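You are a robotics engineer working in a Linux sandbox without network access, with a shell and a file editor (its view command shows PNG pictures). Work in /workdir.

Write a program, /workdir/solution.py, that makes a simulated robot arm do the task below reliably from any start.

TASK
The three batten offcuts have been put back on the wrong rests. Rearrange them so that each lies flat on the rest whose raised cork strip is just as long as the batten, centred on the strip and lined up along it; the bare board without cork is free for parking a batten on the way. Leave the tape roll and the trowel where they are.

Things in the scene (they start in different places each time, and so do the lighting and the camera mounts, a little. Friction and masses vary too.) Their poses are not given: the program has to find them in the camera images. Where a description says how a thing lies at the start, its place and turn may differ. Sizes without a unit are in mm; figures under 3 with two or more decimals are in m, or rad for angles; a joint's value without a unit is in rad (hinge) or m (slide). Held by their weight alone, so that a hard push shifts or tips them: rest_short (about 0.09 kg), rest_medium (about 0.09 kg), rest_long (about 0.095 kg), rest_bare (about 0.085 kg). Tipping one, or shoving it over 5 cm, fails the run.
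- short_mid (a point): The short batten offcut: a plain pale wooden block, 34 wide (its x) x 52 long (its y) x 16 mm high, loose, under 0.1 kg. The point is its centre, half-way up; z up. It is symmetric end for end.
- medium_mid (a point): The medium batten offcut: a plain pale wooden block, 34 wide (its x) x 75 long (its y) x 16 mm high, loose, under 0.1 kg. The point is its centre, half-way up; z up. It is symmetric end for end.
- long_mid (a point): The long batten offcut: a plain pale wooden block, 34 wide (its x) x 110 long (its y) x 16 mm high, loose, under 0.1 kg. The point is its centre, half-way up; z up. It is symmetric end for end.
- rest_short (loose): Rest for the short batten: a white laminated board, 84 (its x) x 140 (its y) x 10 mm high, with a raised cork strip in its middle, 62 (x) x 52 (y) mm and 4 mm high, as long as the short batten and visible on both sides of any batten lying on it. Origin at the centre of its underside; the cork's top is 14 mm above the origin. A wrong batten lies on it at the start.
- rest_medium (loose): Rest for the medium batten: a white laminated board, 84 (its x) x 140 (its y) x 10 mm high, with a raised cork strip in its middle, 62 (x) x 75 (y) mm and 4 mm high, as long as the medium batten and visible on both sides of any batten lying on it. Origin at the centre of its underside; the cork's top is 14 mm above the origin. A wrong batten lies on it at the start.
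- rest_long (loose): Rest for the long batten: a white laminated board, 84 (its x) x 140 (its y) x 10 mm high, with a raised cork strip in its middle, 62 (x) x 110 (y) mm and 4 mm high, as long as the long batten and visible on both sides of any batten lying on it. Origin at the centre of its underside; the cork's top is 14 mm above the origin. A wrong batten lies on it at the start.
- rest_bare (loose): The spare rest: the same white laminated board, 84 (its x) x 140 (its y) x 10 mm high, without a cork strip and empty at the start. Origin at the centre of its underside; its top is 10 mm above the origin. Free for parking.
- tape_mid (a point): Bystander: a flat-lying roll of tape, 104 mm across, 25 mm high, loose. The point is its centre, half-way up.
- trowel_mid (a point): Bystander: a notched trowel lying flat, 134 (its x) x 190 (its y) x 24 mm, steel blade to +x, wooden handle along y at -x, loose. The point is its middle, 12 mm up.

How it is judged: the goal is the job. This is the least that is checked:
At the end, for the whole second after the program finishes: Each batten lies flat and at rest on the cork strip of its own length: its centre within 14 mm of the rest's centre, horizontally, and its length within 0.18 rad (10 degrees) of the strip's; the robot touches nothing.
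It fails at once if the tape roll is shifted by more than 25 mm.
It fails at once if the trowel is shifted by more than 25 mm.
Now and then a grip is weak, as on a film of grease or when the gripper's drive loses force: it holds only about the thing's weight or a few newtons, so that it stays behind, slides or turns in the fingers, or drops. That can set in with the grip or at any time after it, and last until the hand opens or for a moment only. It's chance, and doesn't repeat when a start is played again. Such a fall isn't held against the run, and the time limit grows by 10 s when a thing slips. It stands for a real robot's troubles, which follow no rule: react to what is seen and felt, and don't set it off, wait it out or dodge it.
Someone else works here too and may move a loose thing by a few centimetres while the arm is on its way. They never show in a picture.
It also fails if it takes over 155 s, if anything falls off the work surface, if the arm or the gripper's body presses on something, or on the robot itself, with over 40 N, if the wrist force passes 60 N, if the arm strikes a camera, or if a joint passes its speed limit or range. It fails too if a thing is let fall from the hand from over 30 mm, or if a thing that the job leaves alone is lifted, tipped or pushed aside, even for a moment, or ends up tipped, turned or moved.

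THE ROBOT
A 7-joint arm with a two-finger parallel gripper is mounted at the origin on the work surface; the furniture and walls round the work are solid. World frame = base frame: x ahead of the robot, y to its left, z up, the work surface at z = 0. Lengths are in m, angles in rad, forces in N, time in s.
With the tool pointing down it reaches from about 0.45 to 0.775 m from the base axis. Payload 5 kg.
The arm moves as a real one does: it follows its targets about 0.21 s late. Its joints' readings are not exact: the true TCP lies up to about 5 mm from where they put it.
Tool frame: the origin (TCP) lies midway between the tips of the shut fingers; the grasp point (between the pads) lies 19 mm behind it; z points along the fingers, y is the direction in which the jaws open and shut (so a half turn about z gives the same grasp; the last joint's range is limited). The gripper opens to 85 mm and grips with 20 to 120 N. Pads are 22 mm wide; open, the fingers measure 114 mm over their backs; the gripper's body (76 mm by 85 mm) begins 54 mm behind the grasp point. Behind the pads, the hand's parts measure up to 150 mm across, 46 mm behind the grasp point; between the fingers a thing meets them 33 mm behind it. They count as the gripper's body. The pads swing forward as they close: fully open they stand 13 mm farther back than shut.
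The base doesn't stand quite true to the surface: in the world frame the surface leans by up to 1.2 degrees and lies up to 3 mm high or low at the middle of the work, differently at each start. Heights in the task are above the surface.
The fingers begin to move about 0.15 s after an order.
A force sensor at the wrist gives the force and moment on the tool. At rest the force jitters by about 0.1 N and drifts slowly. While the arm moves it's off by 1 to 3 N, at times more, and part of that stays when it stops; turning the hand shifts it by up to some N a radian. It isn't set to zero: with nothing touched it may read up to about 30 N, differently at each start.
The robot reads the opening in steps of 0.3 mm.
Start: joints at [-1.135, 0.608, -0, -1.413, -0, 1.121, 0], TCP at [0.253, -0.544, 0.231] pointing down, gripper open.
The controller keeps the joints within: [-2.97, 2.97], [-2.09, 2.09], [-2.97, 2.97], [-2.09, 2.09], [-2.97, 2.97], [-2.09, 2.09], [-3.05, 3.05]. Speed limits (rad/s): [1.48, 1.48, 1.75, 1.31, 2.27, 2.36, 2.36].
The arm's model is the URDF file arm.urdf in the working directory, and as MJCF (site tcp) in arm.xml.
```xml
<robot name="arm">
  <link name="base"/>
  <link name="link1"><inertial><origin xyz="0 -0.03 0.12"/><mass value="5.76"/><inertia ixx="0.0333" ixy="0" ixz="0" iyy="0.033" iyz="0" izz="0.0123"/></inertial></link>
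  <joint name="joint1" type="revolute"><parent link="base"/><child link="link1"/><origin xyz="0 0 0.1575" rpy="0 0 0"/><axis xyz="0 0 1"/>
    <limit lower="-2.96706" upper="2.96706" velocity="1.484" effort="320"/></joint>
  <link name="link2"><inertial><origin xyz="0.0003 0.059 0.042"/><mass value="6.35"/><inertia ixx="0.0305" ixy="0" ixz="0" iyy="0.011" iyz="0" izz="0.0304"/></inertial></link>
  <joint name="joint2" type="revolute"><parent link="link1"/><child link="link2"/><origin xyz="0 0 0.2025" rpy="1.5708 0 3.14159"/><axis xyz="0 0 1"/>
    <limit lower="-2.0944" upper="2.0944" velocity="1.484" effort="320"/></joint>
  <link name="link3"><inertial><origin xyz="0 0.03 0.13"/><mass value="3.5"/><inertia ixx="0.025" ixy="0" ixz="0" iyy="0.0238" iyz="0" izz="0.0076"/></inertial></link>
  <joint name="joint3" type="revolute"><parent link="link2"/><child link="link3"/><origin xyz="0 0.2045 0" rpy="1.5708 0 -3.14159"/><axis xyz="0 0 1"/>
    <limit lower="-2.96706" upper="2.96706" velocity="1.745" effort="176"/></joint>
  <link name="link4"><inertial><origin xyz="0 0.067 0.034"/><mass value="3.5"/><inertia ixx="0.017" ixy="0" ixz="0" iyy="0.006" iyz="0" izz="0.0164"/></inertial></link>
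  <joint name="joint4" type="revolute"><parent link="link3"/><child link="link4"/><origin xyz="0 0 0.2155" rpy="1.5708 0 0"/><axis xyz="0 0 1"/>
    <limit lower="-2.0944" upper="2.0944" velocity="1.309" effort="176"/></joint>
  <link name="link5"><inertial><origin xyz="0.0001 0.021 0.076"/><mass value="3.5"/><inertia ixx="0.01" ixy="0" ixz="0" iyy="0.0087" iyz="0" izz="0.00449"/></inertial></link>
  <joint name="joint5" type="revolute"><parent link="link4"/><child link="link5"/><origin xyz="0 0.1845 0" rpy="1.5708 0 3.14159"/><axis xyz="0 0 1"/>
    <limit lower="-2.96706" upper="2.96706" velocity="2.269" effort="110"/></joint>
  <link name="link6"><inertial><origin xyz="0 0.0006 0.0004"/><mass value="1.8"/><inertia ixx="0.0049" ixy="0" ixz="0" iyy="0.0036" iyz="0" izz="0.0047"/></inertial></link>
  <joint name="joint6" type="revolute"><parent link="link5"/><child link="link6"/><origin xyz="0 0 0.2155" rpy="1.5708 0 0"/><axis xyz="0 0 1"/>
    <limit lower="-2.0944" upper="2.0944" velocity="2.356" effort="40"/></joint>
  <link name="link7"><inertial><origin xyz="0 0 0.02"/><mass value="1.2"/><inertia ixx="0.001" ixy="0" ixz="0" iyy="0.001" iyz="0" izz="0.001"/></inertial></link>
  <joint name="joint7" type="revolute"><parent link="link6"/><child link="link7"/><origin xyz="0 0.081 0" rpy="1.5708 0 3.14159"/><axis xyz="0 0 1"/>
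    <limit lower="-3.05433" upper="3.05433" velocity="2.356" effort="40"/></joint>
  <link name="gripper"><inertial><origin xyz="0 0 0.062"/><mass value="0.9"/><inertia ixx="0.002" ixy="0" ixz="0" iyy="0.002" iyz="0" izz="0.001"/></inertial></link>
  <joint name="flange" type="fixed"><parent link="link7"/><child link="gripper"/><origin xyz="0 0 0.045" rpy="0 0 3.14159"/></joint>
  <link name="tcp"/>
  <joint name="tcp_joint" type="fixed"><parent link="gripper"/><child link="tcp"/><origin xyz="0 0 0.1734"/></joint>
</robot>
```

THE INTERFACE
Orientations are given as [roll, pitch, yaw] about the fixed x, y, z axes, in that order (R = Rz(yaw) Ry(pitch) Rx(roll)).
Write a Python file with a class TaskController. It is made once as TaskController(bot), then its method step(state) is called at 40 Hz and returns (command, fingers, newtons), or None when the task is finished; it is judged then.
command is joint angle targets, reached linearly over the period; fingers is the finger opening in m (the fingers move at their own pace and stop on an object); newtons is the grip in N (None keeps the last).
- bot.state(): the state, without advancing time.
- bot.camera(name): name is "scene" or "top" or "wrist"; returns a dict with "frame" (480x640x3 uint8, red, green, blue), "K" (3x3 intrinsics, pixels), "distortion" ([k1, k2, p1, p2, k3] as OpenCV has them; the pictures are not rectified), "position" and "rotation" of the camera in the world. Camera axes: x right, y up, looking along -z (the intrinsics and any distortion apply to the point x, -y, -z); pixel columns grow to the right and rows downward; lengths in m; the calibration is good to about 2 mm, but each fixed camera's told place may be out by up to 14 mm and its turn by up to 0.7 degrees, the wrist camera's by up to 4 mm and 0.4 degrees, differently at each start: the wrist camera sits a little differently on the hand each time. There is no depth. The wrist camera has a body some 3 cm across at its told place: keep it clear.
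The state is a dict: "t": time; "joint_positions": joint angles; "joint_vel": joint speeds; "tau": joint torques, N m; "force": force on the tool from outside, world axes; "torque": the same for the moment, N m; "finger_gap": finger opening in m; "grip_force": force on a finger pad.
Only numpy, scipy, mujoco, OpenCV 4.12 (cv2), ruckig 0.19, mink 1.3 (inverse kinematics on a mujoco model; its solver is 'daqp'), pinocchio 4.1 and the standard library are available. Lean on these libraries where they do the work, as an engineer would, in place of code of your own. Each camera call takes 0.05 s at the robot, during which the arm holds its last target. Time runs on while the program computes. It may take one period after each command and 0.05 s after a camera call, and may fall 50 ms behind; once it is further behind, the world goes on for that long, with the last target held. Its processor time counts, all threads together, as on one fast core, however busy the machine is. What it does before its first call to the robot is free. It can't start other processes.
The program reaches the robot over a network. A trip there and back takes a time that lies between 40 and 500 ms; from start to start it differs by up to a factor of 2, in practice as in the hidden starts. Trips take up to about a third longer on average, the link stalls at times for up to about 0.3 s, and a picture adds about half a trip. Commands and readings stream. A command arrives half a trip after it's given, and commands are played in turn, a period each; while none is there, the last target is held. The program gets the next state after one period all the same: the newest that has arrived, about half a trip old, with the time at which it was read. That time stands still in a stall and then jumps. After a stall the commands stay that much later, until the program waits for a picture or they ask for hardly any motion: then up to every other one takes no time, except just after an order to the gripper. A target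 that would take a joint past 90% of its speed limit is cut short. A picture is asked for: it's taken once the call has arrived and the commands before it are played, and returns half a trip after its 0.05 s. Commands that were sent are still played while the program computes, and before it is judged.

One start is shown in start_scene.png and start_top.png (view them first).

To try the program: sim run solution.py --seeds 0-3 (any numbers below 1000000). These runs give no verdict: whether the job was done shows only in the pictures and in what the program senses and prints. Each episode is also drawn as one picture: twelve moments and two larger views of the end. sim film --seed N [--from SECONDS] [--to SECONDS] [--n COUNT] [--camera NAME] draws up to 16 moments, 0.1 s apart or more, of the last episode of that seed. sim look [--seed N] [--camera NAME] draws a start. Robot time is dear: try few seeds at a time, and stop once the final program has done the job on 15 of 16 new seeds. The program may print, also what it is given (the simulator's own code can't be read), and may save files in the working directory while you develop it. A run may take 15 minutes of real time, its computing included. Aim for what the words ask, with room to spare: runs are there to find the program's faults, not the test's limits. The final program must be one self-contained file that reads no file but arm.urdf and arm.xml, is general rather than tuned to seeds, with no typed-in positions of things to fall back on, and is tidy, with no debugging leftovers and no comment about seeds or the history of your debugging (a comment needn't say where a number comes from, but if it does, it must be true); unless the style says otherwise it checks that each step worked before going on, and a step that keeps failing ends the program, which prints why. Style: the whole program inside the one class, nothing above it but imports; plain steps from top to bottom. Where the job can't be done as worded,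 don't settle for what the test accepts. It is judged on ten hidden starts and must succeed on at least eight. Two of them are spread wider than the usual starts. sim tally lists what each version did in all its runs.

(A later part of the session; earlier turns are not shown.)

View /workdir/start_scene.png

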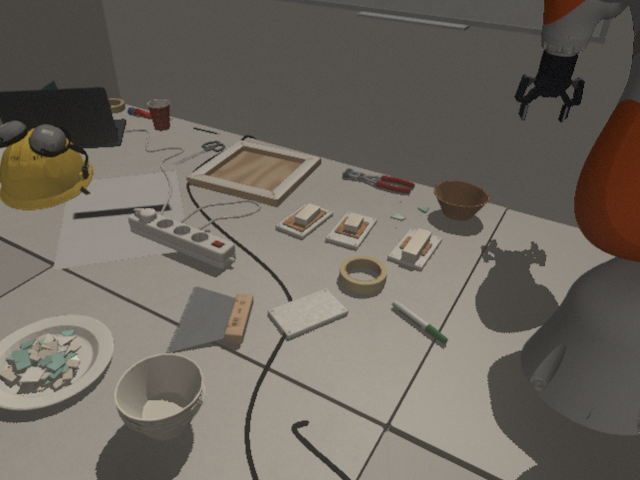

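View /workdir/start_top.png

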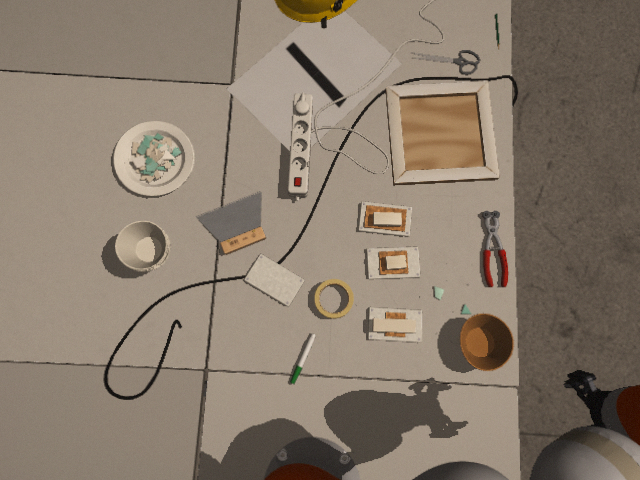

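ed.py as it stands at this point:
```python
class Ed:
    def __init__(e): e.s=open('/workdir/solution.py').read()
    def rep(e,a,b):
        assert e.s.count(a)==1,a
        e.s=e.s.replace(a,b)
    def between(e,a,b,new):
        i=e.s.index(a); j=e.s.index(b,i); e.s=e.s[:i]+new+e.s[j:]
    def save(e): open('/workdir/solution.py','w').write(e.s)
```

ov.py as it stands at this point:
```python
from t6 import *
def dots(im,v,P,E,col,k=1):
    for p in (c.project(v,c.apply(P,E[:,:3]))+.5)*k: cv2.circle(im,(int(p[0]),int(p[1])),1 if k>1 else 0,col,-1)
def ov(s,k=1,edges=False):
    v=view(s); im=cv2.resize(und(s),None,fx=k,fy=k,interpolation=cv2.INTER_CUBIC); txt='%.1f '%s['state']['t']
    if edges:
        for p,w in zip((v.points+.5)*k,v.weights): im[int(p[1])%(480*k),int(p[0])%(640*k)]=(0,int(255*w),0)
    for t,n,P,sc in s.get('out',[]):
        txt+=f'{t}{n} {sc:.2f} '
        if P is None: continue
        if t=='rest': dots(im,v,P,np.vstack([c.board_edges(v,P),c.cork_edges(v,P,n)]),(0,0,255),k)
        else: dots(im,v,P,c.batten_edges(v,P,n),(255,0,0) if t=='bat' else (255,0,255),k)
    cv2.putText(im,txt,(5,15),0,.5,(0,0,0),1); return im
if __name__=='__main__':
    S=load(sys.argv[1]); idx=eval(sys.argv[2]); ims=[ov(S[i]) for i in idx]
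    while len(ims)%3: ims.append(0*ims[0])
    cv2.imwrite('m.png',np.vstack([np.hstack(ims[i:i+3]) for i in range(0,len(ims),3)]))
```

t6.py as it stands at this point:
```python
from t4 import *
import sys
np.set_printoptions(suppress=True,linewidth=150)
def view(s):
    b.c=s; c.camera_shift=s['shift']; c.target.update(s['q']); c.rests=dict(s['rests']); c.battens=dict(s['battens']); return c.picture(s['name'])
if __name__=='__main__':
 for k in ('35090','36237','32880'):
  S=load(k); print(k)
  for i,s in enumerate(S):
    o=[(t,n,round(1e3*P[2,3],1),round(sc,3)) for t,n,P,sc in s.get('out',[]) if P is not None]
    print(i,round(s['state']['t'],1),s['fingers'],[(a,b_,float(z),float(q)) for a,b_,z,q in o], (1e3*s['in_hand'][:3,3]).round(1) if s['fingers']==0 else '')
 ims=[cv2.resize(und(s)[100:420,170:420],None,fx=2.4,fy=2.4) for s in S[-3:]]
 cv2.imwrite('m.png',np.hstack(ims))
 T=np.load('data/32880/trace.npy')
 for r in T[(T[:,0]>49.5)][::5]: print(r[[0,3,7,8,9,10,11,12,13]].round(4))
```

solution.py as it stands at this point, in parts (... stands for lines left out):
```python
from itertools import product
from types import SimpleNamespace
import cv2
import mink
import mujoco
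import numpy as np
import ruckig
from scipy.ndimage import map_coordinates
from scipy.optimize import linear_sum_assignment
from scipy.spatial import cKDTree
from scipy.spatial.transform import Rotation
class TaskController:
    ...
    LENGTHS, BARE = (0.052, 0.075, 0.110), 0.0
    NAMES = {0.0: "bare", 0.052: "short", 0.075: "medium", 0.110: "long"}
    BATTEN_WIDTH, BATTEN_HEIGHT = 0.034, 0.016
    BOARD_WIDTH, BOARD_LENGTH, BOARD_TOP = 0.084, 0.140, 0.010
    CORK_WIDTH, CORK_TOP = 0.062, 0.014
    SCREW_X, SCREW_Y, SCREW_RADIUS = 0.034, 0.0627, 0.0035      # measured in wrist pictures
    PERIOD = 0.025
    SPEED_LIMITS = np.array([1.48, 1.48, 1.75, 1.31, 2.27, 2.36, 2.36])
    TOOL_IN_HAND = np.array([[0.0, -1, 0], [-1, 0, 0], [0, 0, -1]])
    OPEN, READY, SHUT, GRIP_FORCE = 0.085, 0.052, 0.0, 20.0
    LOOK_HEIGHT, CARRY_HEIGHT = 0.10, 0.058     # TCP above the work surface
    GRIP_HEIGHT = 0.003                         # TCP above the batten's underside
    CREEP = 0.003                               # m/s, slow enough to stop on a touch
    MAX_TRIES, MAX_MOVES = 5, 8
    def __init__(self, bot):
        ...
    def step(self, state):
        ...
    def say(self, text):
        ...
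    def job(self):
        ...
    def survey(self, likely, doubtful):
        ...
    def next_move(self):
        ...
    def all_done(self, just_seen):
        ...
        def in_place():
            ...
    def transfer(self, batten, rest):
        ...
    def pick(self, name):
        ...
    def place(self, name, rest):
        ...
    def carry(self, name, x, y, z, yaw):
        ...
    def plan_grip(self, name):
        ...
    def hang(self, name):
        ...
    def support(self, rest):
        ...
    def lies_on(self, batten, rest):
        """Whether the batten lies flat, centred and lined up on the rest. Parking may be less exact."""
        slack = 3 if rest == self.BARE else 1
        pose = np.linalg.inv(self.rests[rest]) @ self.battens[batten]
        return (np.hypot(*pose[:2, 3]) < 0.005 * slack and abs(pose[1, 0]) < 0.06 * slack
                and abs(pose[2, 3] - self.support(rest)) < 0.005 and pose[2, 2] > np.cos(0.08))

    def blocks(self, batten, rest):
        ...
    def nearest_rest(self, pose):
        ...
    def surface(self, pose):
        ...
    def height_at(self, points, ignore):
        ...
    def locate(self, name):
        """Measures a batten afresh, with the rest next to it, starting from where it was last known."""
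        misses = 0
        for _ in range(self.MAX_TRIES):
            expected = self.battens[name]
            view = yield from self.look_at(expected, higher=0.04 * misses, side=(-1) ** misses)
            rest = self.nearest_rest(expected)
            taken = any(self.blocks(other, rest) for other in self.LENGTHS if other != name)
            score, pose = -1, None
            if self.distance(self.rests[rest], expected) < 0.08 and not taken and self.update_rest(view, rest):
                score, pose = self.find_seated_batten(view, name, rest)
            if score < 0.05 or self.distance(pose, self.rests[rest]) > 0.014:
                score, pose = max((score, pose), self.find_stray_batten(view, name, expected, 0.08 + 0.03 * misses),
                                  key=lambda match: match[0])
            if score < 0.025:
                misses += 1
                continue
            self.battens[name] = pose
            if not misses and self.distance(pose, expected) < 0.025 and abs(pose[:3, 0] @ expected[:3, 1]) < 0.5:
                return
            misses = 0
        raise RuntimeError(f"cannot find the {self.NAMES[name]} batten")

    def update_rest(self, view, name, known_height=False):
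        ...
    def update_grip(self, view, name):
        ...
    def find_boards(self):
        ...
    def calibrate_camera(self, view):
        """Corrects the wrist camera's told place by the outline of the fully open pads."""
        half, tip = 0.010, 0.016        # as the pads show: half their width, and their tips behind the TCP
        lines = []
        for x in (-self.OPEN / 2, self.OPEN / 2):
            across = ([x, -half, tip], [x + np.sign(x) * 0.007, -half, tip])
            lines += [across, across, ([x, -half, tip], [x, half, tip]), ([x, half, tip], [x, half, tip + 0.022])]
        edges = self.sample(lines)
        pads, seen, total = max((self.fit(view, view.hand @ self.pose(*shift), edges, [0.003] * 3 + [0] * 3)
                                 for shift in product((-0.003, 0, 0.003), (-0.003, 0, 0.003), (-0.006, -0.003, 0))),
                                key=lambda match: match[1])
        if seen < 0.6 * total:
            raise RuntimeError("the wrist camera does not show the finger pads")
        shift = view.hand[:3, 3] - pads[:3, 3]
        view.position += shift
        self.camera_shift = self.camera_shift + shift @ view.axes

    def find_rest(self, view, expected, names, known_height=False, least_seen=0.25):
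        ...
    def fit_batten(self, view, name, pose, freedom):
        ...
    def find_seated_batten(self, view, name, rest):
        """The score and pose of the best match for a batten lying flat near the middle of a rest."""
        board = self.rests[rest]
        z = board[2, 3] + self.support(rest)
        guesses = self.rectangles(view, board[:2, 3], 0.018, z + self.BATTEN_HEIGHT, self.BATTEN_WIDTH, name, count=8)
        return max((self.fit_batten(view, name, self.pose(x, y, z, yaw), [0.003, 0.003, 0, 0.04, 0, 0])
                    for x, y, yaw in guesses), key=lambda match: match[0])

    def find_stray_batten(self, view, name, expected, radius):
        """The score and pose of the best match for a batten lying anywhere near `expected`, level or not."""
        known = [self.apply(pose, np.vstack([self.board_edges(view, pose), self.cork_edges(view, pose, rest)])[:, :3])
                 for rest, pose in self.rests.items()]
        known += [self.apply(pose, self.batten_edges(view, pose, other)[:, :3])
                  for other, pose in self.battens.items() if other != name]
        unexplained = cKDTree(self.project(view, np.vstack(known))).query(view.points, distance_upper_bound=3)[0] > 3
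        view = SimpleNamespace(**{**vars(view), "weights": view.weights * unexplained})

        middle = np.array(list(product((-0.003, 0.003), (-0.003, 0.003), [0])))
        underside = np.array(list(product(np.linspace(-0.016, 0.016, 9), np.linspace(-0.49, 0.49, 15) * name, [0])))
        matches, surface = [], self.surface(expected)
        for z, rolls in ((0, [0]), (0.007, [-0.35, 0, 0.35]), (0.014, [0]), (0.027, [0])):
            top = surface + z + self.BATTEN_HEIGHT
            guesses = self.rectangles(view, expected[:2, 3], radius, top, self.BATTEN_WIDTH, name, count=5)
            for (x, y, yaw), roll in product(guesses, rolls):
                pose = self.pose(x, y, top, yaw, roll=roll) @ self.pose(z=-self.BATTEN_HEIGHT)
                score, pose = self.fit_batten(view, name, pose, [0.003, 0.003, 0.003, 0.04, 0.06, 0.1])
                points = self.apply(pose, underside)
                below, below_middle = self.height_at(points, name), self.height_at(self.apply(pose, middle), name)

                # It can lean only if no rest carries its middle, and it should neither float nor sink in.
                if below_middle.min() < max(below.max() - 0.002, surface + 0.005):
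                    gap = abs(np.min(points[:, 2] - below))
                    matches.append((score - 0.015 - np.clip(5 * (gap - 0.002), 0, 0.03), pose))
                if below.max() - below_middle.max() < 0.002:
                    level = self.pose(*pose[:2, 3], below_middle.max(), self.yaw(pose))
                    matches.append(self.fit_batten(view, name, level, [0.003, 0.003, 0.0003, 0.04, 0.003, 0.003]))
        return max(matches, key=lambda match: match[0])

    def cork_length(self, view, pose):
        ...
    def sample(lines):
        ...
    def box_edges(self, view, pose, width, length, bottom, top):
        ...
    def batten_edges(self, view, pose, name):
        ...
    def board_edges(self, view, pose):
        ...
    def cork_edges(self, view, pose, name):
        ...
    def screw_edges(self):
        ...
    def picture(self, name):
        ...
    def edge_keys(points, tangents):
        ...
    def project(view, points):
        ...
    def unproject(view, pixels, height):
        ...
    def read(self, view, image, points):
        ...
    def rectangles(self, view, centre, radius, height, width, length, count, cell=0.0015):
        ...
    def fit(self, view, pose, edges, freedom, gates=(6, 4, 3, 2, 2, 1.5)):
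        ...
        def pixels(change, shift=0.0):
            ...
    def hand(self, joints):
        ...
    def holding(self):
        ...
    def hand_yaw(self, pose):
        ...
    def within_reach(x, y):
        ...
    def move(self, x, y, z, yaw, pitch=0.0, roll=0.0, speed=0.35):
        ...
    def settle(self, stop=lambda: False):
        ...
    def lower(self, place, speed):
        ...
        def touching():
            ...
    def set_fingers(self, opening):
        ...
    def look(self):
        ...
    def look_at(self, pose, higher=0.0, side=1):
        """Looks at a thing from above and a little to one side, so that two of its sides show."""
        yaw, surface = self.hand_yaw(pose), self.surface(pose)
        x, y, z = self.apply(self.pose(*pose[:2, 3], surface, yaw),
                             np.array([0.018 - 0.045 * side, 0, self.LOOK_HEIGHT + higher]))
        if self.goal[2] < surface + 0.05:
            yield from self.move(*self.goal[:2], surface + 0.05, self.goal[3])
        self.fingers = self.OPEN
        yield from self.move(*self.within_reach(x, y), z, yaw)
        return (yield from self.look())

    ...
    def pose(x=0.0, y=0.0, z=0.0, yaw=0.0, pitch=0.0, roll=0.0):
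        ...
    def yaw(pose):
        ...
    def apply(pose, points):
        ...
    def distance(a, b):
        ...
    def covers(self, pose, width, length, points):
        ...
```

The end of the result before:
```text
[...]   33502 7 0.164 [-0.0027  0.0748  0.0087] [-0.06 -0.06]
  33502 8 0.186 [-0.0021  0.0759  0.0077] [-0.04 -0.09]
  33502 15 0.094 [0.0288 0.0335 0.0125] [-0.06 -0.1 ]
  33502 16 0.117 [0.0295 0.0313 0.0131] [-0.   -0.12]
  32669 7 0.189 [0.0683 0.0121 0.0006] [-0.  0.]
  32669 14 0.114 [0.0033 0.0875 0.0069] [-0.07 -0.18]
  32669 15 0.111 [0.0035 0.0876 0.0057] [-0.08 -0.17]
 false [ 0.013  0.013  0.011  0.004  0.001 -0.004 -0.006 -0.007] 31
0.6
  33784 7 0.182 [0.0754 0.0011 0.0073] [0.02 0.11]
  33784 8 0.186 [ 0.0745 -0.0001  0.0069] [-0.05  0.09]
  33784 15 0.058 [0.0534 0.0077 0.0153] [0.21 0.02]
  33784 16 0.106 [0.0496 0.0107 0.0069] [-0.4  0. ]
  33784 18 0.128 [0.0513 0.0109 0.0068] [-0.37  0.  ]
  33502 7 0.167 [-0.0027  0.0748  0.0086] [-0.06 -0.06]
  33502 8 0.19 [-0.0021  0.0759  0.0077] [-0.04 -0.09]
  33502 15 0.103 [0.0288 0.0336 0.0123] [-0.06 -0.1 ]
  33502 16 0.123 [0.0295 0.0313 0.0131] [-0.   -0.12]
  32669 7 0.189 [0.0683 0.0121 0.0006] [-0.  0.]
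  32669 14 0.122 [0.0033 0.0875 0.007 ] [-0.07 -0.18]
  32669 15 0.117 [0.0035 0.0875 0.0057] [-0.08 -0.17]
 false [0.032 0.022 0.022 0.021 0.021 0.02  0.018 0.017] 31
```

```bash
cd /workdir; python3 - <<'E'
from ed import Ed
e=Ed()
e.rep("view.weights * unexplained","view.weights * np.where(unexplained, 1, 0.4)")
e.rep("if score < 0.025:","if score < 0.035:")
e.save()
E
tail -13 drop.txt | sed 's/(0.075, 0.0, 0.7)/(0.0615, 0.0, 0.0)/' > drop2.txt; cat solution.py devtail.py drop2.txt > dev.py; sim run dev.py --seeds 47,21
```

```text
seed 47: ran (144.0 s, 5.52 s of it while the program computed)
  peaks (forces smoothed over 0.04 s; joint_speed as a share of its limit): {'wrist_N': 23.75, 'joint_speed': 0.6}
  printed:
    log 33784
     10.4 s  long batten to the bare rest
     20.8 s  TEST drop (0.0615, 0.0, 0.0) at [ 0.453 -0.243]
       stray 0.11 0.152
       stray 0.11 0.076
     36.6 s  the fingers did not close on it
       stray 0.11 0.119
       grip 0.119 [ 0.5  0.7 -2.9] 0.01
     54.1 s  it has shifted between the pads
       grip 0.124 [ 0.5  0.2 -0.3] -0.0
     61.9 s  short batten to the short rest
     73.7 s  TEST drop (0.04, 0.01, 0.15) at [ 0.569 -0.167]
       stray 0.052 0.056
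       stray 0.052 0.101
       grip 0.105 [0.4 0.7 0.5] 0.004
       grip 0.105 [0.3 0.6 0.9] -0.001
     99.5 s  medium batten to the medium rest
       grip 0.11 [ 0.2 -0.5  1.2] 0.006
       grip 0.121 [ 0.  -0.6  1.8] -0.001
    117.5 s  long batten to the long rest
       grip 0.114 [ 0.  -1.7  1.5] -0.004
       grip 0.105 [ 0.2 -2.8 -0.4] -0.063
    129.3 s  it has shifted between the pads
    136.1 s  short batten to the short rest
    142.2 s  every batten lies centred on its own cork strip
    shift [-1.1  3.2 -3.5]
      final long [ 0.2 -1.4 14. ] deg -1.8
      final medium [-0.3 -0.3 14. ] deg -1.8
      final short [-0.5  1.  14. ] deg 0.2
seed 21: ran (135.81 s, 5.07 s of it while the program computed)
  peaks (forces smoothed over 0.04 s; joint_speed as a share of its limit): {'wrist_N': 5.06, 'joint_speed': 0.6}
  printed:
    log 36795
     11.8 s  long batten to the bare rest
     23.9 s  TEST drop (0.028, 0.03, -0.3) at [0.526 0.209]
       stray 0.11 0.129
       stray 0.11 0.158
       grip 0.115 [ 0.3  1.2 -1.9] -0.0
     43.0 s  it has shifted between the pads
       grip 0.091 [ 0.4  0.5 -0.9] 0.018
     51.3 s  short batten to the short rest
     63.5 s  TEST drop (0.0615, 0.0, 0.0) at [ 0.737 -0.078]
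       stray 0.052 0.09
       stray 0.052 0.078
       grip 0.102 [ 0.3 -0.1  1.6] 0.004
       grip 0.107 [ 0.2 -0.1  1.4] -0.003
     90.3 s  medium batten to the medium rest
       grip 0.114 [0.1 0.2 0.9] 0.01
       grip 0.115 [ 0.1 -0.3  1.8] -0.003
    108.8 s  long batten to the long rest
       grip 0.107 [ 0.1 -1.   0.1] -0.004
       grip 0.127 [ 0.3 -1.8 -0.7] -0.032
    133.8 s  every batten lies centred on its own cork strip
    shift [-1.8  1.9 -0.2]
      final short [-0.3 -0.3 14. ] deg -0.1
      final medium [ 0.  -0.3 14. ] deg -0.2
      final long [-0.3 -0.7 14. ] deg 0.0
seed 21 drawn, picture: /workdir/pics/film_21_21.png
seed 47 drawn, picture: /workdir/pics/film_21_47.png
2 run
```

```bash
cd /workdir; python3 - <<'E'
from ov import *
S=load('33784'); I=[i for i,s in enumerate(S) if s['state']['t']>131 or 97<s['state']['t']<100]
for i in I: print(i,S[i]['state']['t'],[(t,n,round(sc,3),(np.linalg.inv(S[i]['rests'][n])@P).round(4)[:3,3],round(c.yaw(P),3)) for t,n,P,sc in S[i].get('out',[])])
a=[ov(S[i],3,True)[300:1100,500:1100] for i in I[:6]]
while len(a)<6: a.append(a[0]*0)
cv2.imwrite('m.png',np.vstack([np.hstack(a[:3]),np.hstack(a[3:])]))
E
```

View /workdir/m.png

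```text
22 99.55 [('rest', 0.052, 0, array([-0.0004,  0.0002, -0.0005]), np.float64(-0.314)), ('bat', 0.052, np.float64(0.125), array([-0.0007,  0.0011,  0.0135]), np.float64(-0.303))]
32 134.0 [('rest', 0.11, 0, array([-0.0005, -0.0003, -0.0001]), np.float64(0.231)), ('bat', 0.11, np.float64(0.199), array([-0.0003, -0.0017,  0.0139]), np.float64(0.2))]
33 136.075 [('rest', 0.052, 0, array([ 0.    , -0.0001, -0.    ]), np.float64(-0.314)), ('bat', 0.052, np.float64(0.067), array([-0.0011,  0.0012,  0.014 ]), np.float64(-0.243))]
34 137.45 [('rest', 0.052, 0, array([-0.    , -0.    ,  0.0001]), np.float64(-0.314)), ('bat', 0.052, np.float64(0.083), array([-0.0006,  0.001 ,  0.0141]), np.float64(-0.309))]
35 139.5667 [('rest', 0.11, 0, array([ 0.0001,  0.0002, -0.0002]), np.float64(0.231)), ('bat', 0.11, np.float64(0.211), array([ 0.0003, -0.0012,  0.0138]), np.float64(0.199))]
36 142.175 [('rest', 0.075, 0, array([ 0.0001,  0.    , -0.0001]), np.float64(0.28)), ('bat', 0.075, np.float64(0.162), array([-0.0003, -0.0003,  0.0139]), np.float64(0.25))]
```

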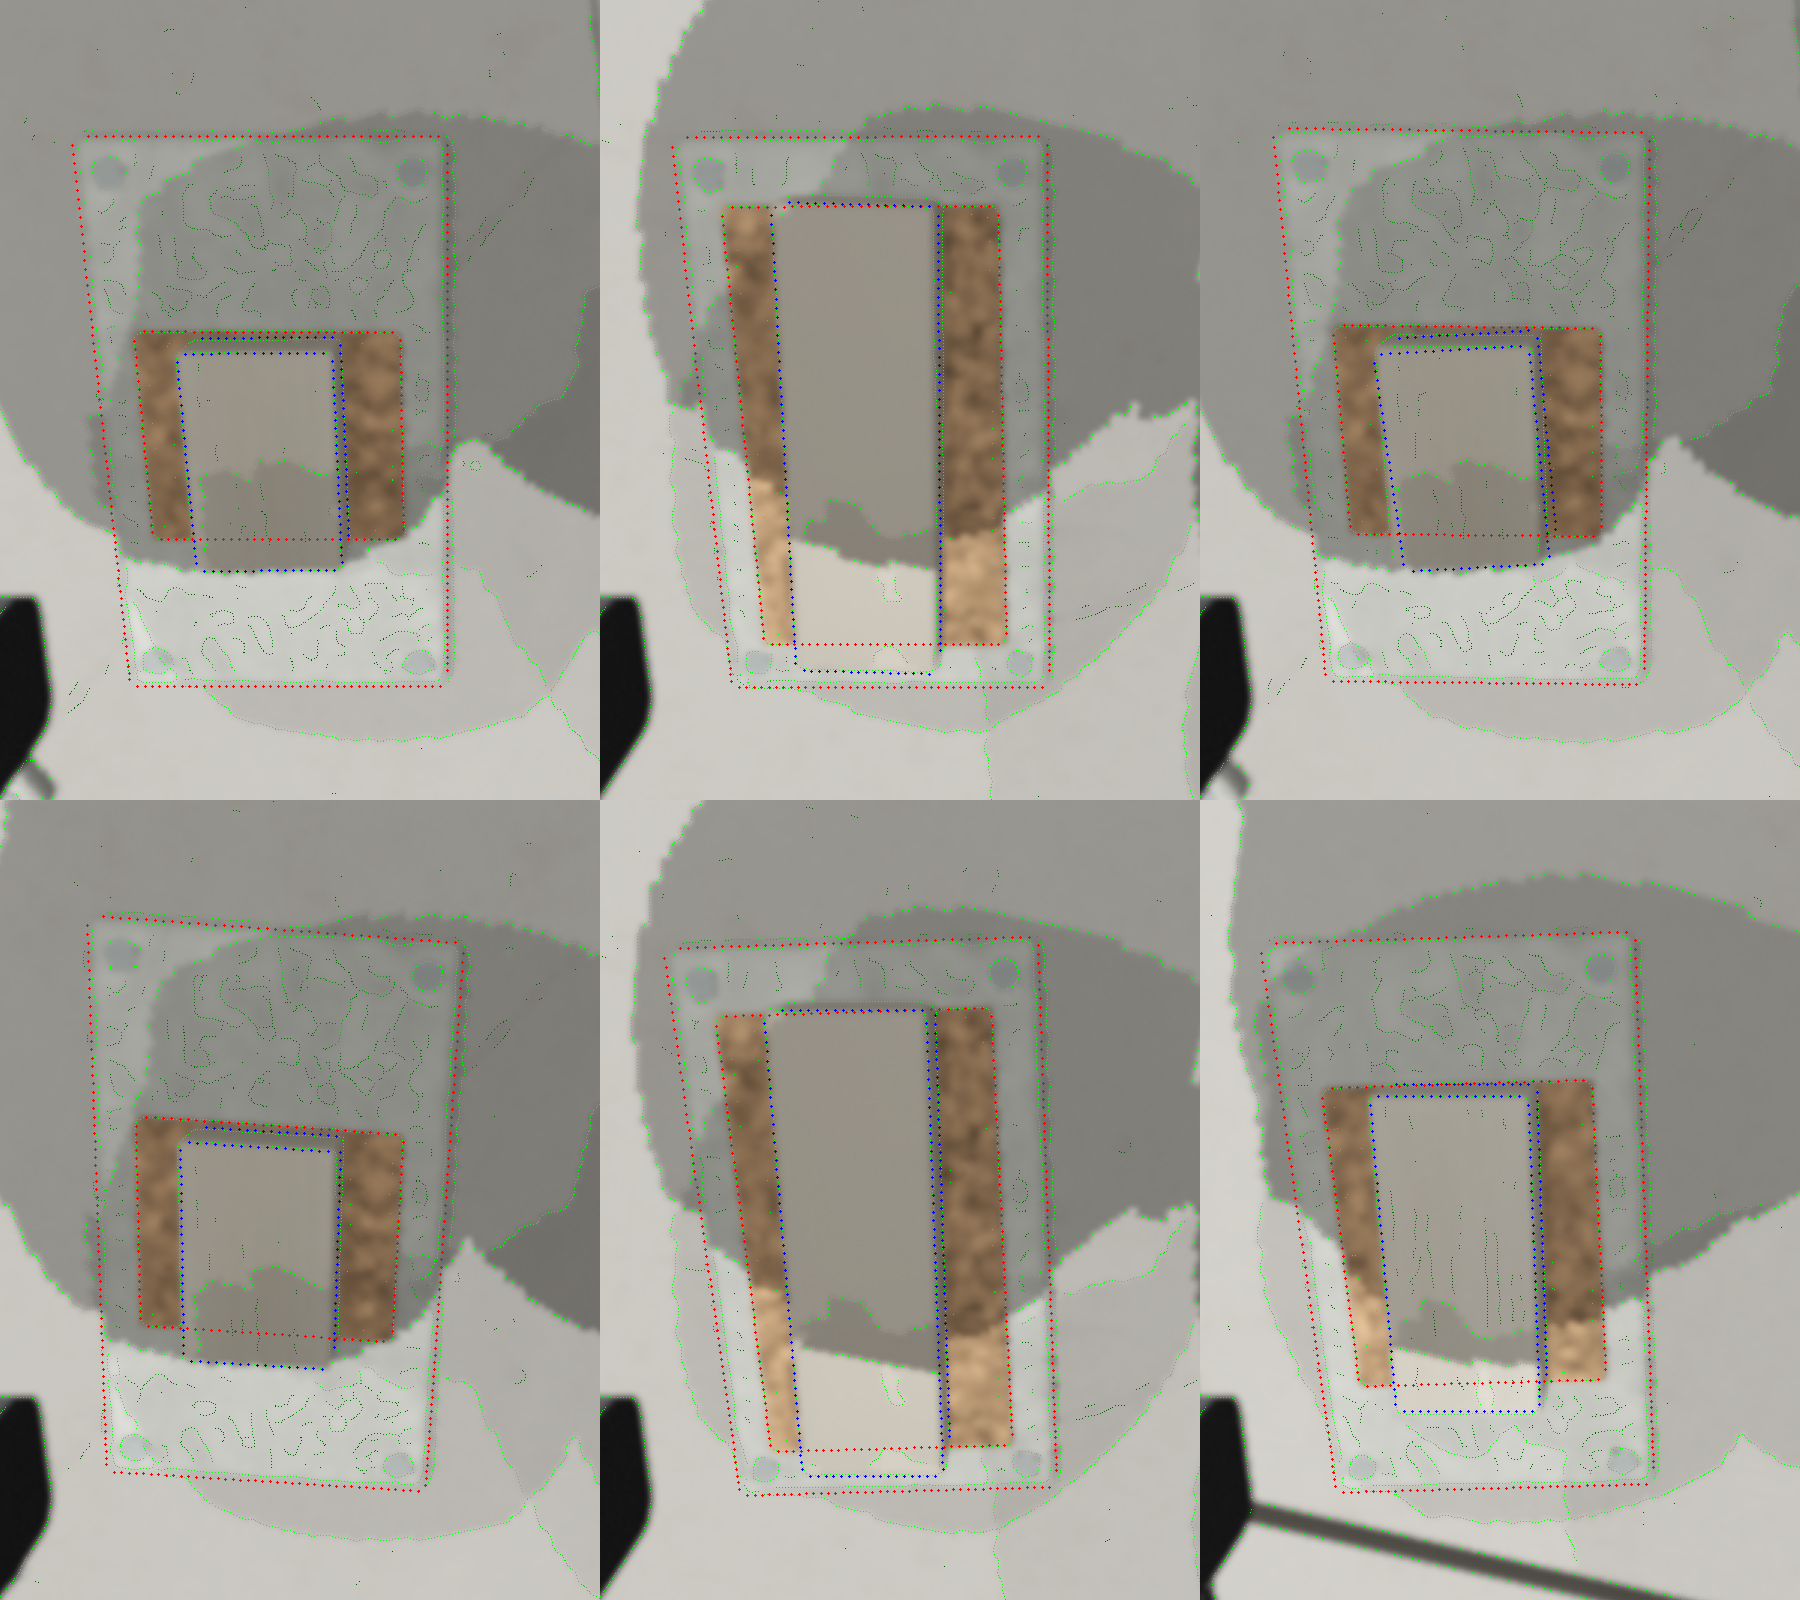

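```bash
cd /workdir; python3 - <<'E'
from ov import *
for k in ('33784','33502','36795','32669'):
  S=load(k); print(k)
  for i,s in enumerate(S):
    if s['fingers']==0:
      for t,n,P,sc in s.get('out',[]):
        R=[o[2] for q in S for o in q.get('out',[]) if o[0]=='rest' and o[1]==n and q['fingers']>0][-1]; D=np.linalg.inv(R)@P
        print(' ',i,n,(1e3*D[:2,3]).round(1),round(np.degrees(np.arcsin(D[1,0])),1))
E
```

```text
33784
  12 0.0 [-1.1 -0.4] 0.5
  13 0.0 [ 0.  -0.5] -0.3
  20 0.052 [-0.1 -0.2] 0.0
  21 0.052 [ 0.4 -0.1] 0.0
  25 0.075 [-0.1 -0.3] -0.1
  26 0.075 [ 0.5 -0.2] -0.2
  30 0.11 [-0.1 -0.6] -0.2
  31 0.11 [0.3 0.1] -0.2
33502
  10 0.0 [ 0.4 -0.3] -0.5
  11 0.0 [1. 0.] -0.2
  18 0.052 [-0.4 -0.4] -0.1
  19 0.052 [ 0.1 -0.3] -0.2
  23 0.075 [-0.4 -0.3] -0.0
  24 0.075 [ 0.2 -0.2] -0.2
  28 0.11 [-0.4 -0.7] -0.1
  29 0.11 [ 0.1 -0.9] -0.1
36795
  10 0.0 [-0.5 -0.1] 0.3
  11 0.0 [ 0.3 -0.1] -0.0
  18 0.052 [-0.1 -0. ] 0.0
  19 0.052 [0.3 0.2] -0.2
  23 0.075 [-0.  -0.1] -0.1
  24 0.075 [0.4 0.4] -0.3
  28 0.11 [-0.4 -0.9] 0.0
  29 0.11 [ 0.1 -0.6] -0.1
32669
  9 0.0 [-0.2 -0.1] -0.3
  10 0.0 [0.2 0.2] -0.1
  17 0.052 [-0.7  0.1] -0.1
  18 0.052 [-0.4  0.1] 0.0
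  22 0.075 [-1.1 -0.2] 0.1
  23 0.075 [-0.6 -0.3] -0.0
  27 0.11 [-0.7 -0.5] -0.1
  28 0.11 [-0.3 -0.4] 0.1
```

```bash
cd /workdir; python3 - <<'E'
import numpy as np
np.set_printoptions(suppress=True,linewidth=150)
T=np.load('data/33784/trace.npy')
for r in T[(T[:,0]>112.0)&(T[:,0]<116.6)][::4]: print(r[[0,3,7,8,9,10,11,12,13]].round(4))
E
```

```text
[112.0167   0.025    0.0262  -4.4335   0.7956   1.0346   0.0337  19.8162   0.    ]
[112.1      0.0247   0.0259  -4.4754   0.7763   1.1706   0.0337  19.8164   0.    ]
[112.2083   0.0244   0.0256  -4.4347   0.9712   1.1931   0.0337  19.8161   0.    ]
[112.3083   0.0241   0.0254  -4.4113   0.9447   1.088    0.0337  19.8168   0.    ]
[112.425    0.0238   0.025   -4.1188   1.0102   1.1325   0.0337  19.8165   0.    ]
[112.5083   0.0235   0.0248  -4.509    1.0216   1.3601   0.0337  19.8166   0.    ]
[112.6167   0.0232   0.0245  -4.3017   0.9005   1.0522   0.0337  19.8155   0.    ]
[112.725    0.0229   0.0241  -4.4399   1.0087   1.0743   0.0337  19.8168   0.    ]
[112.825    0.0226   0.0238  -4.5392   1.0976   1.2135   0.0337  19.8164   0.    ]
[112.9167   0.0223   0.0236  -4.2102   0.8563   1.1519   0.0337  19.8161   0.    ]
[112.9917   0.022    0.0233  -4.205    0.8562   1.1277   0.0337  19.8168   0.    ]
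[113.125    0.0217   0.0229  -4.4747   0.9679   0.9231   0.0337  19.8172   0.    ]
[113.1917   0.0214   0.0227  -4.545    0.9234   1.3166   0.0337  19.8177   0.    ]
[113.325    0.0211   0.0223  -4.6946   1.2024   1.0952   0.0337  19.8168   0.    ]
[113.425    0.0208   0.022   -4.5522   1.0775   1.0147   0.0337  19.8175   0.    ]
[113.525    0.0205   0.0217  -4.6612   1.038    1.0957   0.0337  19.8174   0.    ]
[113.625    0.0202   0.0214  -4.4908   0.8607   1.0487   0.0337  19.8168   0.    ]
[113.725    0.0199   0.0211  -4.46     0.9686   1.0967   0.0337  19.8171   0.    ]
[113.8167   0.0196   0.0209  -4.5305   0.8881   1.2212   0.0337  19.8176   0.    ]
[113.9167   0.0193   0.0206  -4.6638   0.9165   1.1423   0.0337  19.8183   0.    ]
[114.025    0.019    0.0202  -4.4051   1.0614   1.0699   0.0337  19.8184   0.    ]
[114.125    0.0187   0.0199  -4.605    0.8455   1.3419   0.0337  19.8177   0.    ]
[114.225    0.0184   0.0196  -4.5668   1.0057   1.2848   0.0337  19.8183   0.    ]
[114.325    0.0181   0.0193  -4.6088   0.9749   1.3431   0.0337  19.8175   0.    ]
[114.4167   0.0178   0.0191  -4.4319   1.0172   1.3175   0.0337  19.8184   0.    ]
[114.5167   0.0175   0.0188  -4.3931   1.0366   1.1818   0.0337  19.8186   0.    ]
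[114.625    0.0172   0.0185  -4.3073   1.1153   1.0231   0.0337  19.817    0.    ]
[114.7167   0.0169   0.0182  -4.5586   0.9383   1.2585   0.0337  19.8168   0.    ]
[114.8      0.0166   0.0179  -4.2708   0.9008   1.0755   0.0337  19.818    0.    ]
[114.9083   0.0163   0.0176  -4.219    0.8587   1.146    0.0337  19.8181   0.    ]
[115.0167   0.016    0.0173  -4.4194   0.947    1.1461   0.0337  19.8179   0.    ]
[115.1167   0.0157   0.017   -4.3053   1.008    1.1907   0.0337  19.8178   0.    ]
[115.225    0.0154   0.0167  -4.3675   1.0257   1.2094   0.0337  19.8186   0.    ]
[115.325    0.0154   0.0164  -4.2279   0.8485   1.2172   0.0337  19.8179   0.    ]
[115.425    0.0154   0.0161  -4.2443   0.8061   1.4473   0.0337  19.8182   0.052 ]
[115.5167   0.0154   0.0158  -4.1869   0.6759   1.4156   0.0337  19.818    0.052 ]
[115.625    0.0154   0.0156  -4.2156   0.6705   1.3854   0.0337  19.8174   0.052 ]
[115.7083   0.0154   0.0155  -4.1688   0.7914   1.2269   0.0337  19.8175   0.052 ]
[115.8333   0.0155   0.0155  -4.2557   0.8037   1.7991   0.043    0.       0.052 ]
[115.9      0.018    0.0154  -4.1647   0.9045   1.8407   0.0516   0.       0.052 ]
[116.025    0.0276   0.0154  -4.2871   0.9104   1.8066   0.0519   0.       0.052 ]
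[116.1167   0.0397   0.0155  -4.1759   0.7771   1.5046   0.0519   0.       0.052 ]
[116.225    0.0467   0.0164  -4.3572   0.644    1.3116   0.0519   0.       0.052 ]
[116.325    0.0476   0.0207  -4.4407  -0.1241   0.7369   0.0519   0.       0.052 ]
[116.425    0.049    0.029   -4.0223   1.0966   1.4716   0.0519   0.       0.085 ]
[116.5167   0.057    0.037   -3.9759   0.8642   1.9202   0.0519   0.       0.085 ]
```

```bash
cd /workdir; python3 - <<'E'
from ed import Ed
e=Ed()
e.between('        guesses = self.rectangles(view, board[:2, 3], 0.018','    def find_stray_batten','''        freedom = [0.003, 0.003, 0, 0.04, 0, 0]
        guesses = self.rectangles(view, board[:2, 3], 0.018, z + self.BATTEN_HEIGHT, self.BATTEN_WIDTH, name, count=8)
        matches = [self.fit_batten(view, name, self.pose(x, y, z, yaw), freedom) for x, y, yaw in guesses]

        # The upper and lower edges of a side lie close together, so try again from all round the best match.
        _, pose = max(matches, key=lambda match: match[0])
        matches += [self.fit_batten(view, name, pose @ self.pose(x, y, 0, yaw), freedom)
                    for x, y, yaw in product((-0.0015, 0.0015), (-0.002, 0.002), (-0.05, 0, 0.05))]
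        return max(matches, key=lambda match: match[0])

''')
e.rep("np.array([0.018 - 0.045 * side, 0, self.LOOK_HEIGHT + higher])","np.array([0.018 - 0.052 * side, -0.012, self.LOOK_HEIGHT + higher])")
e.rep("abs(pose[1, 0]) < 0.06 * slack","abs(pose[1, 0]) < 0.075 * slack")
e.save()
E
cat solution.py devtail.py > dev.py; sim run dev.py --seeds 100-105 | grep -v drawn
```

```text
seed 100: ran (105.36 s, 4.52 s of it while the program computed)
  peaks (forces smoothed over 0.04 s; joint_speed as a share of its limit): {'wrist_N': 7.02, 'joint_speed': 0.6}
  printed:
    log 32851
     12.3 s  long batten to the bare rest
       grip 0.115 [ 0.2  0.2 -0.4] -0.001
       grip 0.108 [0.2 0.1 0.2] -0.008
     31.8 s  short batten to the short rest
       grip 0.114 [0.1 0.1 0.6] 0.009
       grip 0.114 [ 0.1 -0.   1. ] 0.007
     51.2 s  medium batten to the medium rest
       grip 0.117 [0.2 0.3 0.7] 0.011
       grip 0.119 [0.  0.  1.6] 0.008
     71.4 s  long batten to the long rest
     79.5 s  it slipped out of the fingers as they rose
       grip 0.119 [ 0.4 -2.3 -0.7] 0.003
       grip 0.128 [ 0.3 -2.7  0.7] -0.008
    103.3 s  every batten lies centred on its own cork strip
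    shift [-1.2 -1.4 -2. ]
      final long [-0.3 -2.8 14. ] deg -0.4
      final short [-0.1  0.4 14. ] deg -0.6
      final medium [-0.1  0.2 14. ] deg -0.2
seed 101: ran (86.96 s, 4.42 s of it while the program computed)
  peaks (forces smoothed over 0.04 s; joint_speed as a share of its limit): {'wrist_N': 7.67, 'joint_speed': 0.58}
  printed:
    log 29472
     10.7 s  short batten to the bare rest
       grip 0.111 [ 0.3 -0.8  1.3] -0.001
       grip 0.094 [ 0.2 -1.   1.8] -0.007
     28.0 s  medium batten to the medium rest
       grip 0.116 [ 0.  -0.8  1.1] 0.0
       grip 0.12 [ 0.1 -1.   1.8] -0.009
     45.4 s  long batten to the long rest
       grip 0.106 [ 0.3 -0.1 -0.3] 0.011
       grip 0.114 [ 0.1 -0.5  1. ] -0.006
     62.6 s  short batten to the short rest
       grip 0.11 [ 0.2 -1.3  2.3] -0.006
       grip 0.104 [ 0.2 -1.5  2.8] -0.012
     85.1 s  every batten lies centred on its own cork strip
    shift [-2.  -1.  -0.7]
      final long [ 0.1 -0.6 14. ] deg 0.1
      final medium [ 0.1 -0.6 14. ] deg -0.1
      final short [ 0.1 -0.8 14. ] deg 0.4
seed 102: ran (93.38 s, 4.28 s of it while the program computed)
  peaks (forces smoothed over 0.04 s; joint_speed as a share of its limit): {'wrist_N': 5.98, 'joint_speed': 0.6}
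  printed:
    log 35271
     11.7 s  short batten to the bare rest
       grip 0.1 [0.4 0.1 0.9] 0.02
       grip 0.101 [0.3 0.1 0.9] 0.02
     30.5 s  medium batten to the medium rest
       grip 0.116 [ 0.2 -0.1  1.5] 0.016
       grip 0.114 [ 0.2 -0.2  1.5] 0.013
     49.8 s  long batten to the long rest
       grip 0.097 [ 0.  -0.6 -1.6] -0.002
     60.4 s  it has shifted between the pads
       grip 0.115 [ 0.6 -2.2 -2.2] -0.027
     62.2 s  it has shifted between the pads
     67.5 s  short batten to the short rest
       grip 0.101 [ 0.2 -0.1 -2.5] 0.024
     78.2 s  it has shifted between the pads
       grip 0.105 [ 0.3  0.1 -0.2] -0.003
     91.4 s  every batten lies centred on its own cork strip
    shift [-1.1  3.4 -4.3]
      final long [-0.1  1.6 14. ] deg -0.3
      final short [ 0.5  0.9 14. ] deg 0.1
      final medium [ 0.2  0.8 14. ] deg -0.3
seed 103: ran (92.61 s, 4.44 s of it while the program computed)
  peaks (forces smoothed over 0.04 s; joint_speed as a share of its limit): {'wrist_N': 6.79, 'joint_speed': 0.59}
  printed:
    log 31592
     10.9 s  medium batten to the bare rest
       grip 0.115 [ 0.  -0.1  0.9] 0.009
       grip 0.122 [0.1 0.2 0.5] 0.016
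     28.9 s  long batten to the long rest
       grip 0.112 [-0.  -0.4 -0.5] -0.01
       grip 0.117 [ 0.1 -0.3 -0.2] -0.003
     47.2 s  short batten to the short rest
       grip 0.114 [ 0.  -0.4  0.9] 0.011
       grip 0.118 [ 0.1 -0.3  0.9] 0.008
     67.1 s  medium batten to the medium rest
       grip 0.126 [0.1 0.1 0.8] 0.016
       grip 0.12 [ 0.  -0.   1.2] 0.014
     90.7 s  every batten lies centred on its own cork strip
    shift [-3.3 -0.5 -2.1]
      final short [-0.3 -0.3 14. ] deg 0.1
      final medium [-0.1  0.6 14. ] deg 0.1
      final long [-0.4 -0.2 14. ] deg -0.0
seed 104: ran (89.02 s, 4.3 s of it while the program computed)
  peaks (forces smoothed over 0.04 s; joint_speed as a share of its limit): {'wrist_N': 6.09, 'joint_speed': 0.59}
  printed:
    log 33008
     11.0 s  medium batten to the bare rest
       grip 0.113 [0.3 0.2 1.1] 0.018
       grip 0.108 [0.2 0.2 1.4] 0.017
     28.4 s  long batten to the long rest
       grip 0.121 [ 0.1 -0.4 -0.1] -0.008
       grip 0.123 [ 0.2 -0.4  0. ] -0.015
     46.5 s  short batten to the short rest
       grip 0.107 [0.4 0.1 1.1] 0.017
       grip 0.107 [0.2 0.1 1.4] 0.017
     64.0 s  medium batten to the medium rest
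       grip 0.113 [0.2 0.1 1.3] 0.013
       grip 0.113 [ 0.1 -0.1  1.9] 0.008
     87.1 s  every batten lies centred on its own cork strip
    shift [-0.5 -1.2 -1.6]
      final short [-0.2 -0.2 14. ] deg -0.2
      final long [-0.4 -0.4 14. ] deg -0.1
      final medium [-0.2 -0.3 14. ] deg -0.1
seed 105: ran (91.92 s, 4.29 s of it while the program computed)
  peaks (forces smoothed over 0.04 s; joint_speed as a share of its limit): {'wrist_N': 5.08, 'joint_speed': 0.59}
  printed:
    log 34748
     11.0 s  medium batten to the bare rest
       grip 0.121 [ 0.2 -0.3  1.9] 0.003
       grip 0.119 [ 0.2 -0.4  1.9] -0.001
     29.5 s  long batten to the long rest
       grip 0.114 [ 0.2 -0.6  1.8] 0.002
       grip 0.118 [ 0.1 -0.3  1.7] 0.007
     47.6 s  short batten to the short rest
       grip 0.109 [ 0.2 -0.7  2. ] 0.001
       grip 0.111 [ 0.2 -0.6  2. ] -0.0
     66.5 s  medium batten to the medium rest
       grip 0.124 [ 0.3 -0.8  2.3] 0.004
       grip 0.128 [ 0.2 -0.7  2.4] 0.002
     90.0 s  every batten lies centred on its own cork strip
    shift [-5.2  1.4 -0.3]
      final long [ 0.3 -0.5 14. ] deg 0.4
      final medium [ 0.3 -0.4 14. ] deg 0.6
      final short [ 0.3 -0.5 14. ] deg 0.1
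6 run
```

```bash
cd /workdir; cat > mv.py <<'E'
from t6 import *
for d in sorted(glob.glob('data/[0-9]*')):
    S=load(d[5:]); last={}; ev=[]; lo=[]
    for s in S:
        for t,n,P,sc in s.get('out',[]):
            if t=='rest':
                if P is None: ev.append(('none',round(s['state']['t'],1))); continue
                if n in last and c.distance(P,last[n])>.004: ev.append(('rest',n,round(s['state']['t'],1),round(float(c.distance(P,last[n])),3),s['fingers']))
                last[n]=P
            elif len(s['battens'])==3:
                lo.append(sc)
                if t=='bat' and sc>.05 and c.distance(P,s['battens'][n])>.005: ev.append(('bat',n,round(s['state']['t'],1),round(float(c.distance(P,s['battens'][n])),3)))
    print(d,ev,np.round(sorted(lo)[:2],3))
E
python3 mv.py; ls -t pics | head -8; cp pics/film_*_100.png m.png
```

View /workdir/m.png

```text
data/29227 [] [0.047 0.075]
data/29472 [] [0.102 0.107]
data/31592 [] [0.131 0.132]
data/32159 [] []
data/32669 [] [-0.055 -0.036]
data/32718 [] []
data/32851 [] [0.114 0.12 ]
data/32880 [] [0.111 0.128]
data/33008 [] [0.119 0.12 ]
data/33502 [] [-0.148 -0.126]
data/33784 [('rest', 0.0, 39.3, 0.006, 0.085)] [-0.187 -0.185]
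data/34418 [] [0.085 0.088]
data/34479 [] []
data/34748 [] [0.11  0.116]
data/35090 [] [0.073 0.084]
data/35271 [] [0.107 0.123]
data/36237 [] [0.108 0.109]
data/36625 [] [0.088 0.091]
data/36795 [('bat', 0.11, 28.2, 0.029)] [-0.182  0.048]
film_27_105.png
film_27_104.png
film_27_103.png
film_27_102.png
film_27_101.png
film_27_100.png
film_21_47.png
film_21_21.png
```

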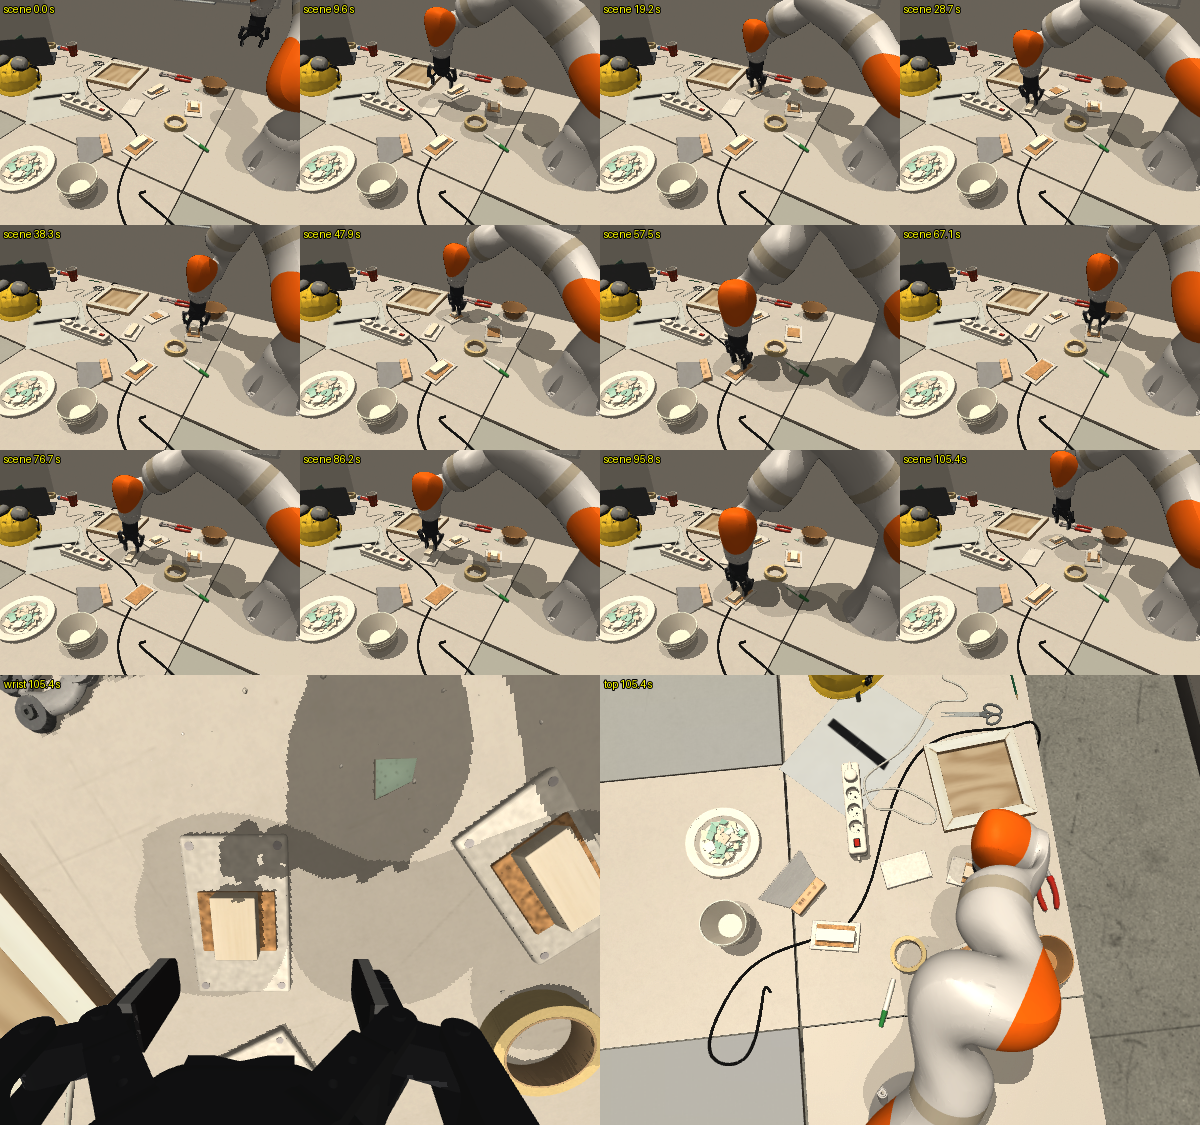

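```bash
cd /workdir; cat > t10.py <<'E'
from t6 import *
import inspect,textwrap
from solution import product
exec(textwrap.dedent(inspect.getsource(T.calibrate_camera)).replace("if seen < 0.6 * total:","self.ratio=seen/total\n    if 0:"))
cl={}
for d in sorted(glob.glob('data/[0-9]*')):
    S=load(d[5:])
    if 'q' not in S[0]: continue
    Z=[];R=[]
    for i,s in enumerate(S[1:],1):
        if s['fingers']==.085 and len(Z)<9:
            s=dict(s,shift=np.zeros(3)); v=view(s); p=v.position.copy(); calibrate_camera(c,v); Z.append((v.position-p)@v.hand[:3,:3]*1e3); R.append(c.ratio)
        elif 0<s['fingers']<.08:
            n=S[i-1]['out'][-1][1]; v=view(s); fr=[0.002, 0.002, 0.001, 0.03, 0.005, 0.005]
            cl.setdefault(n,[]).append([c.fit_batten(v,n,c.battens[n]@c.pose(y=y),fr)[0] for y in (0,.025,-.025)])
    Z=np.array(Z); m=np.median(Z,0); print(d,m.round(1),'first',(Z[0]-m).round(1),'maxdev',np.abs(Z-m).max(0).round(1),'min ratio',round(min(R),2))
    v=view(S[0]); L,D=c.find_boards(); R=S[5]['rests']
    if len(R)==4:
        E=np.array([(min(R.values(),key=lambda r:c.distance(r,l))-l)[:2,3] for l in L]); print('     top-wrist',np.linalg.norm(E-np.median(E,0),axis=1).round(3))
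for n in cl: a=np.array(cl[n]); print(n,np.sort(a[:,0])[:5].round(3),np.sort(a[:,1:].ravel())[::-1][:5].round(3))
E
python3 t10.py
```

```text
data/29227 [4.4 2.7 1.4] first [ 0. -0. -0.] maxdev [0.  0.1 0.1] min ratio 0.92
     top-wrist [0.006 0.001 0.006 0.006]
data/29472 [ 2.  -1.1  0.4] first [-0. -0. -0.] maxdev [0.1 0.1 0.1] min ratio 0.83
     top-wrist [0.003 0.005 0.007 0.005]
data/31592 [ 3.4 -1.1  1.9] first [-0. -0.  0.] maxdev [0.  0.1 0.2] min ratio 0.92
     top-wrist [0.001 0.003 0.004 0.001]
data/32669 [ 1.2  1.2 -0.2] first [-0.1 -0.1  0.1] maxdev [0.1 0.2 0.3] min ratio 0.91
     top-wrist [0.001 0.006 0.003 0.001]
data/32851 [ 1.2 -1.9  1.6] first [-0.  0. -0.] maxdev [0.  0.1 0.1] min ratio 0.91
     top-wrist [0.01  0.006 0.006 0.002]
data/32880 [ 2.2 -2.4  2. ] first [-0. -0.  0.] maxdev [0.1 0.3 0.5] min ratio 0.86
     top-wrist [0.003 0.003 0.002 0.007]
data/33008 [ 0.5 -1.6  1.3] first [ 0.  -0.  -0.1] maxdev [0.1 0.1 0.1] min ratio 0.92
     top-wrist [0.003 0.005 0.003 0.008]
data/33502 [-0.8  0.3 -1. ] first [-0.  -0.1 -0.2] maxdev [0.1 0.2 0.2] min ratio 0.92
     top-wrist [0.003 0.007 0.003 0.007]
data/33784 [1.1 2.  4.3] first [ 0. -0.  0.] maxdev [0.2 0.3 0.5] min ratio 0.93
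     top-wrist [0.008 0.004 0.004 0.007]
data/34418 [ 0.1 -1.9  1.2] first [ 0.  -0.  -0.1] maxdev [0.1 0.1 0.1] min ratio 0.93
     top-wrist [0.007 0.005 0.002 0.008]
data/34748 [5.2 1.3 0.9] first [ 0.  -0.  -0.2] maxdev [1.4 2.1 3.2] min ratio 0.63
     top-wrist [0.001 0.008 0.006 0.001]
data/35090 [ 3.  -1.5  0.2] first [ 0.   0.  -0.1] maxdev [0.1 0.  0.2] min ratio 0.86
     top-wrist [0.007 0.008 0.003 0.002]
data/35271 [1.1 2.  5.2] first [ 0. -0. -0.] maxdev [0.  0.1 0.1] min ratio 0.93
     top-wrist [0.006 0.002 0.003 0.007]
data/36237 [-1.  -1.1  1.1] first [ 0.   0.  -0.1] maxdev [0.1 0.2 0.1] min ratio 0.92
     top-wrist [0.005 0.002 0.007 0.005]
data/36625 [1.8 4.3 2.2] first [ 0.  -0.  -0.1] maxdev [0.2 0.1 0.3] min ratio 0.92
     top-wrist [0.007 0.002 0.002 0.004]
data/36795 [1.8 1.8 0.9] first [-0.   0.  -0.1] maxdev [0.1 0.1 0.1] min ratio 0.92
     top-wrist [0.004 0.005 0.003 0.012]
0.11 [0.072 0.11  0.122 0.124 0.134] [0.075 0.074 0.074 0.074 0.069]
0.052 [0.097 0.101 0.109 0.112 0.113] [0.014 0.011 0.008 0.005 0.003]
0.075 [0.124 0.133 0.139 0.142 0.142] [0.028 0.024 0.019 0.018 0.014]
```

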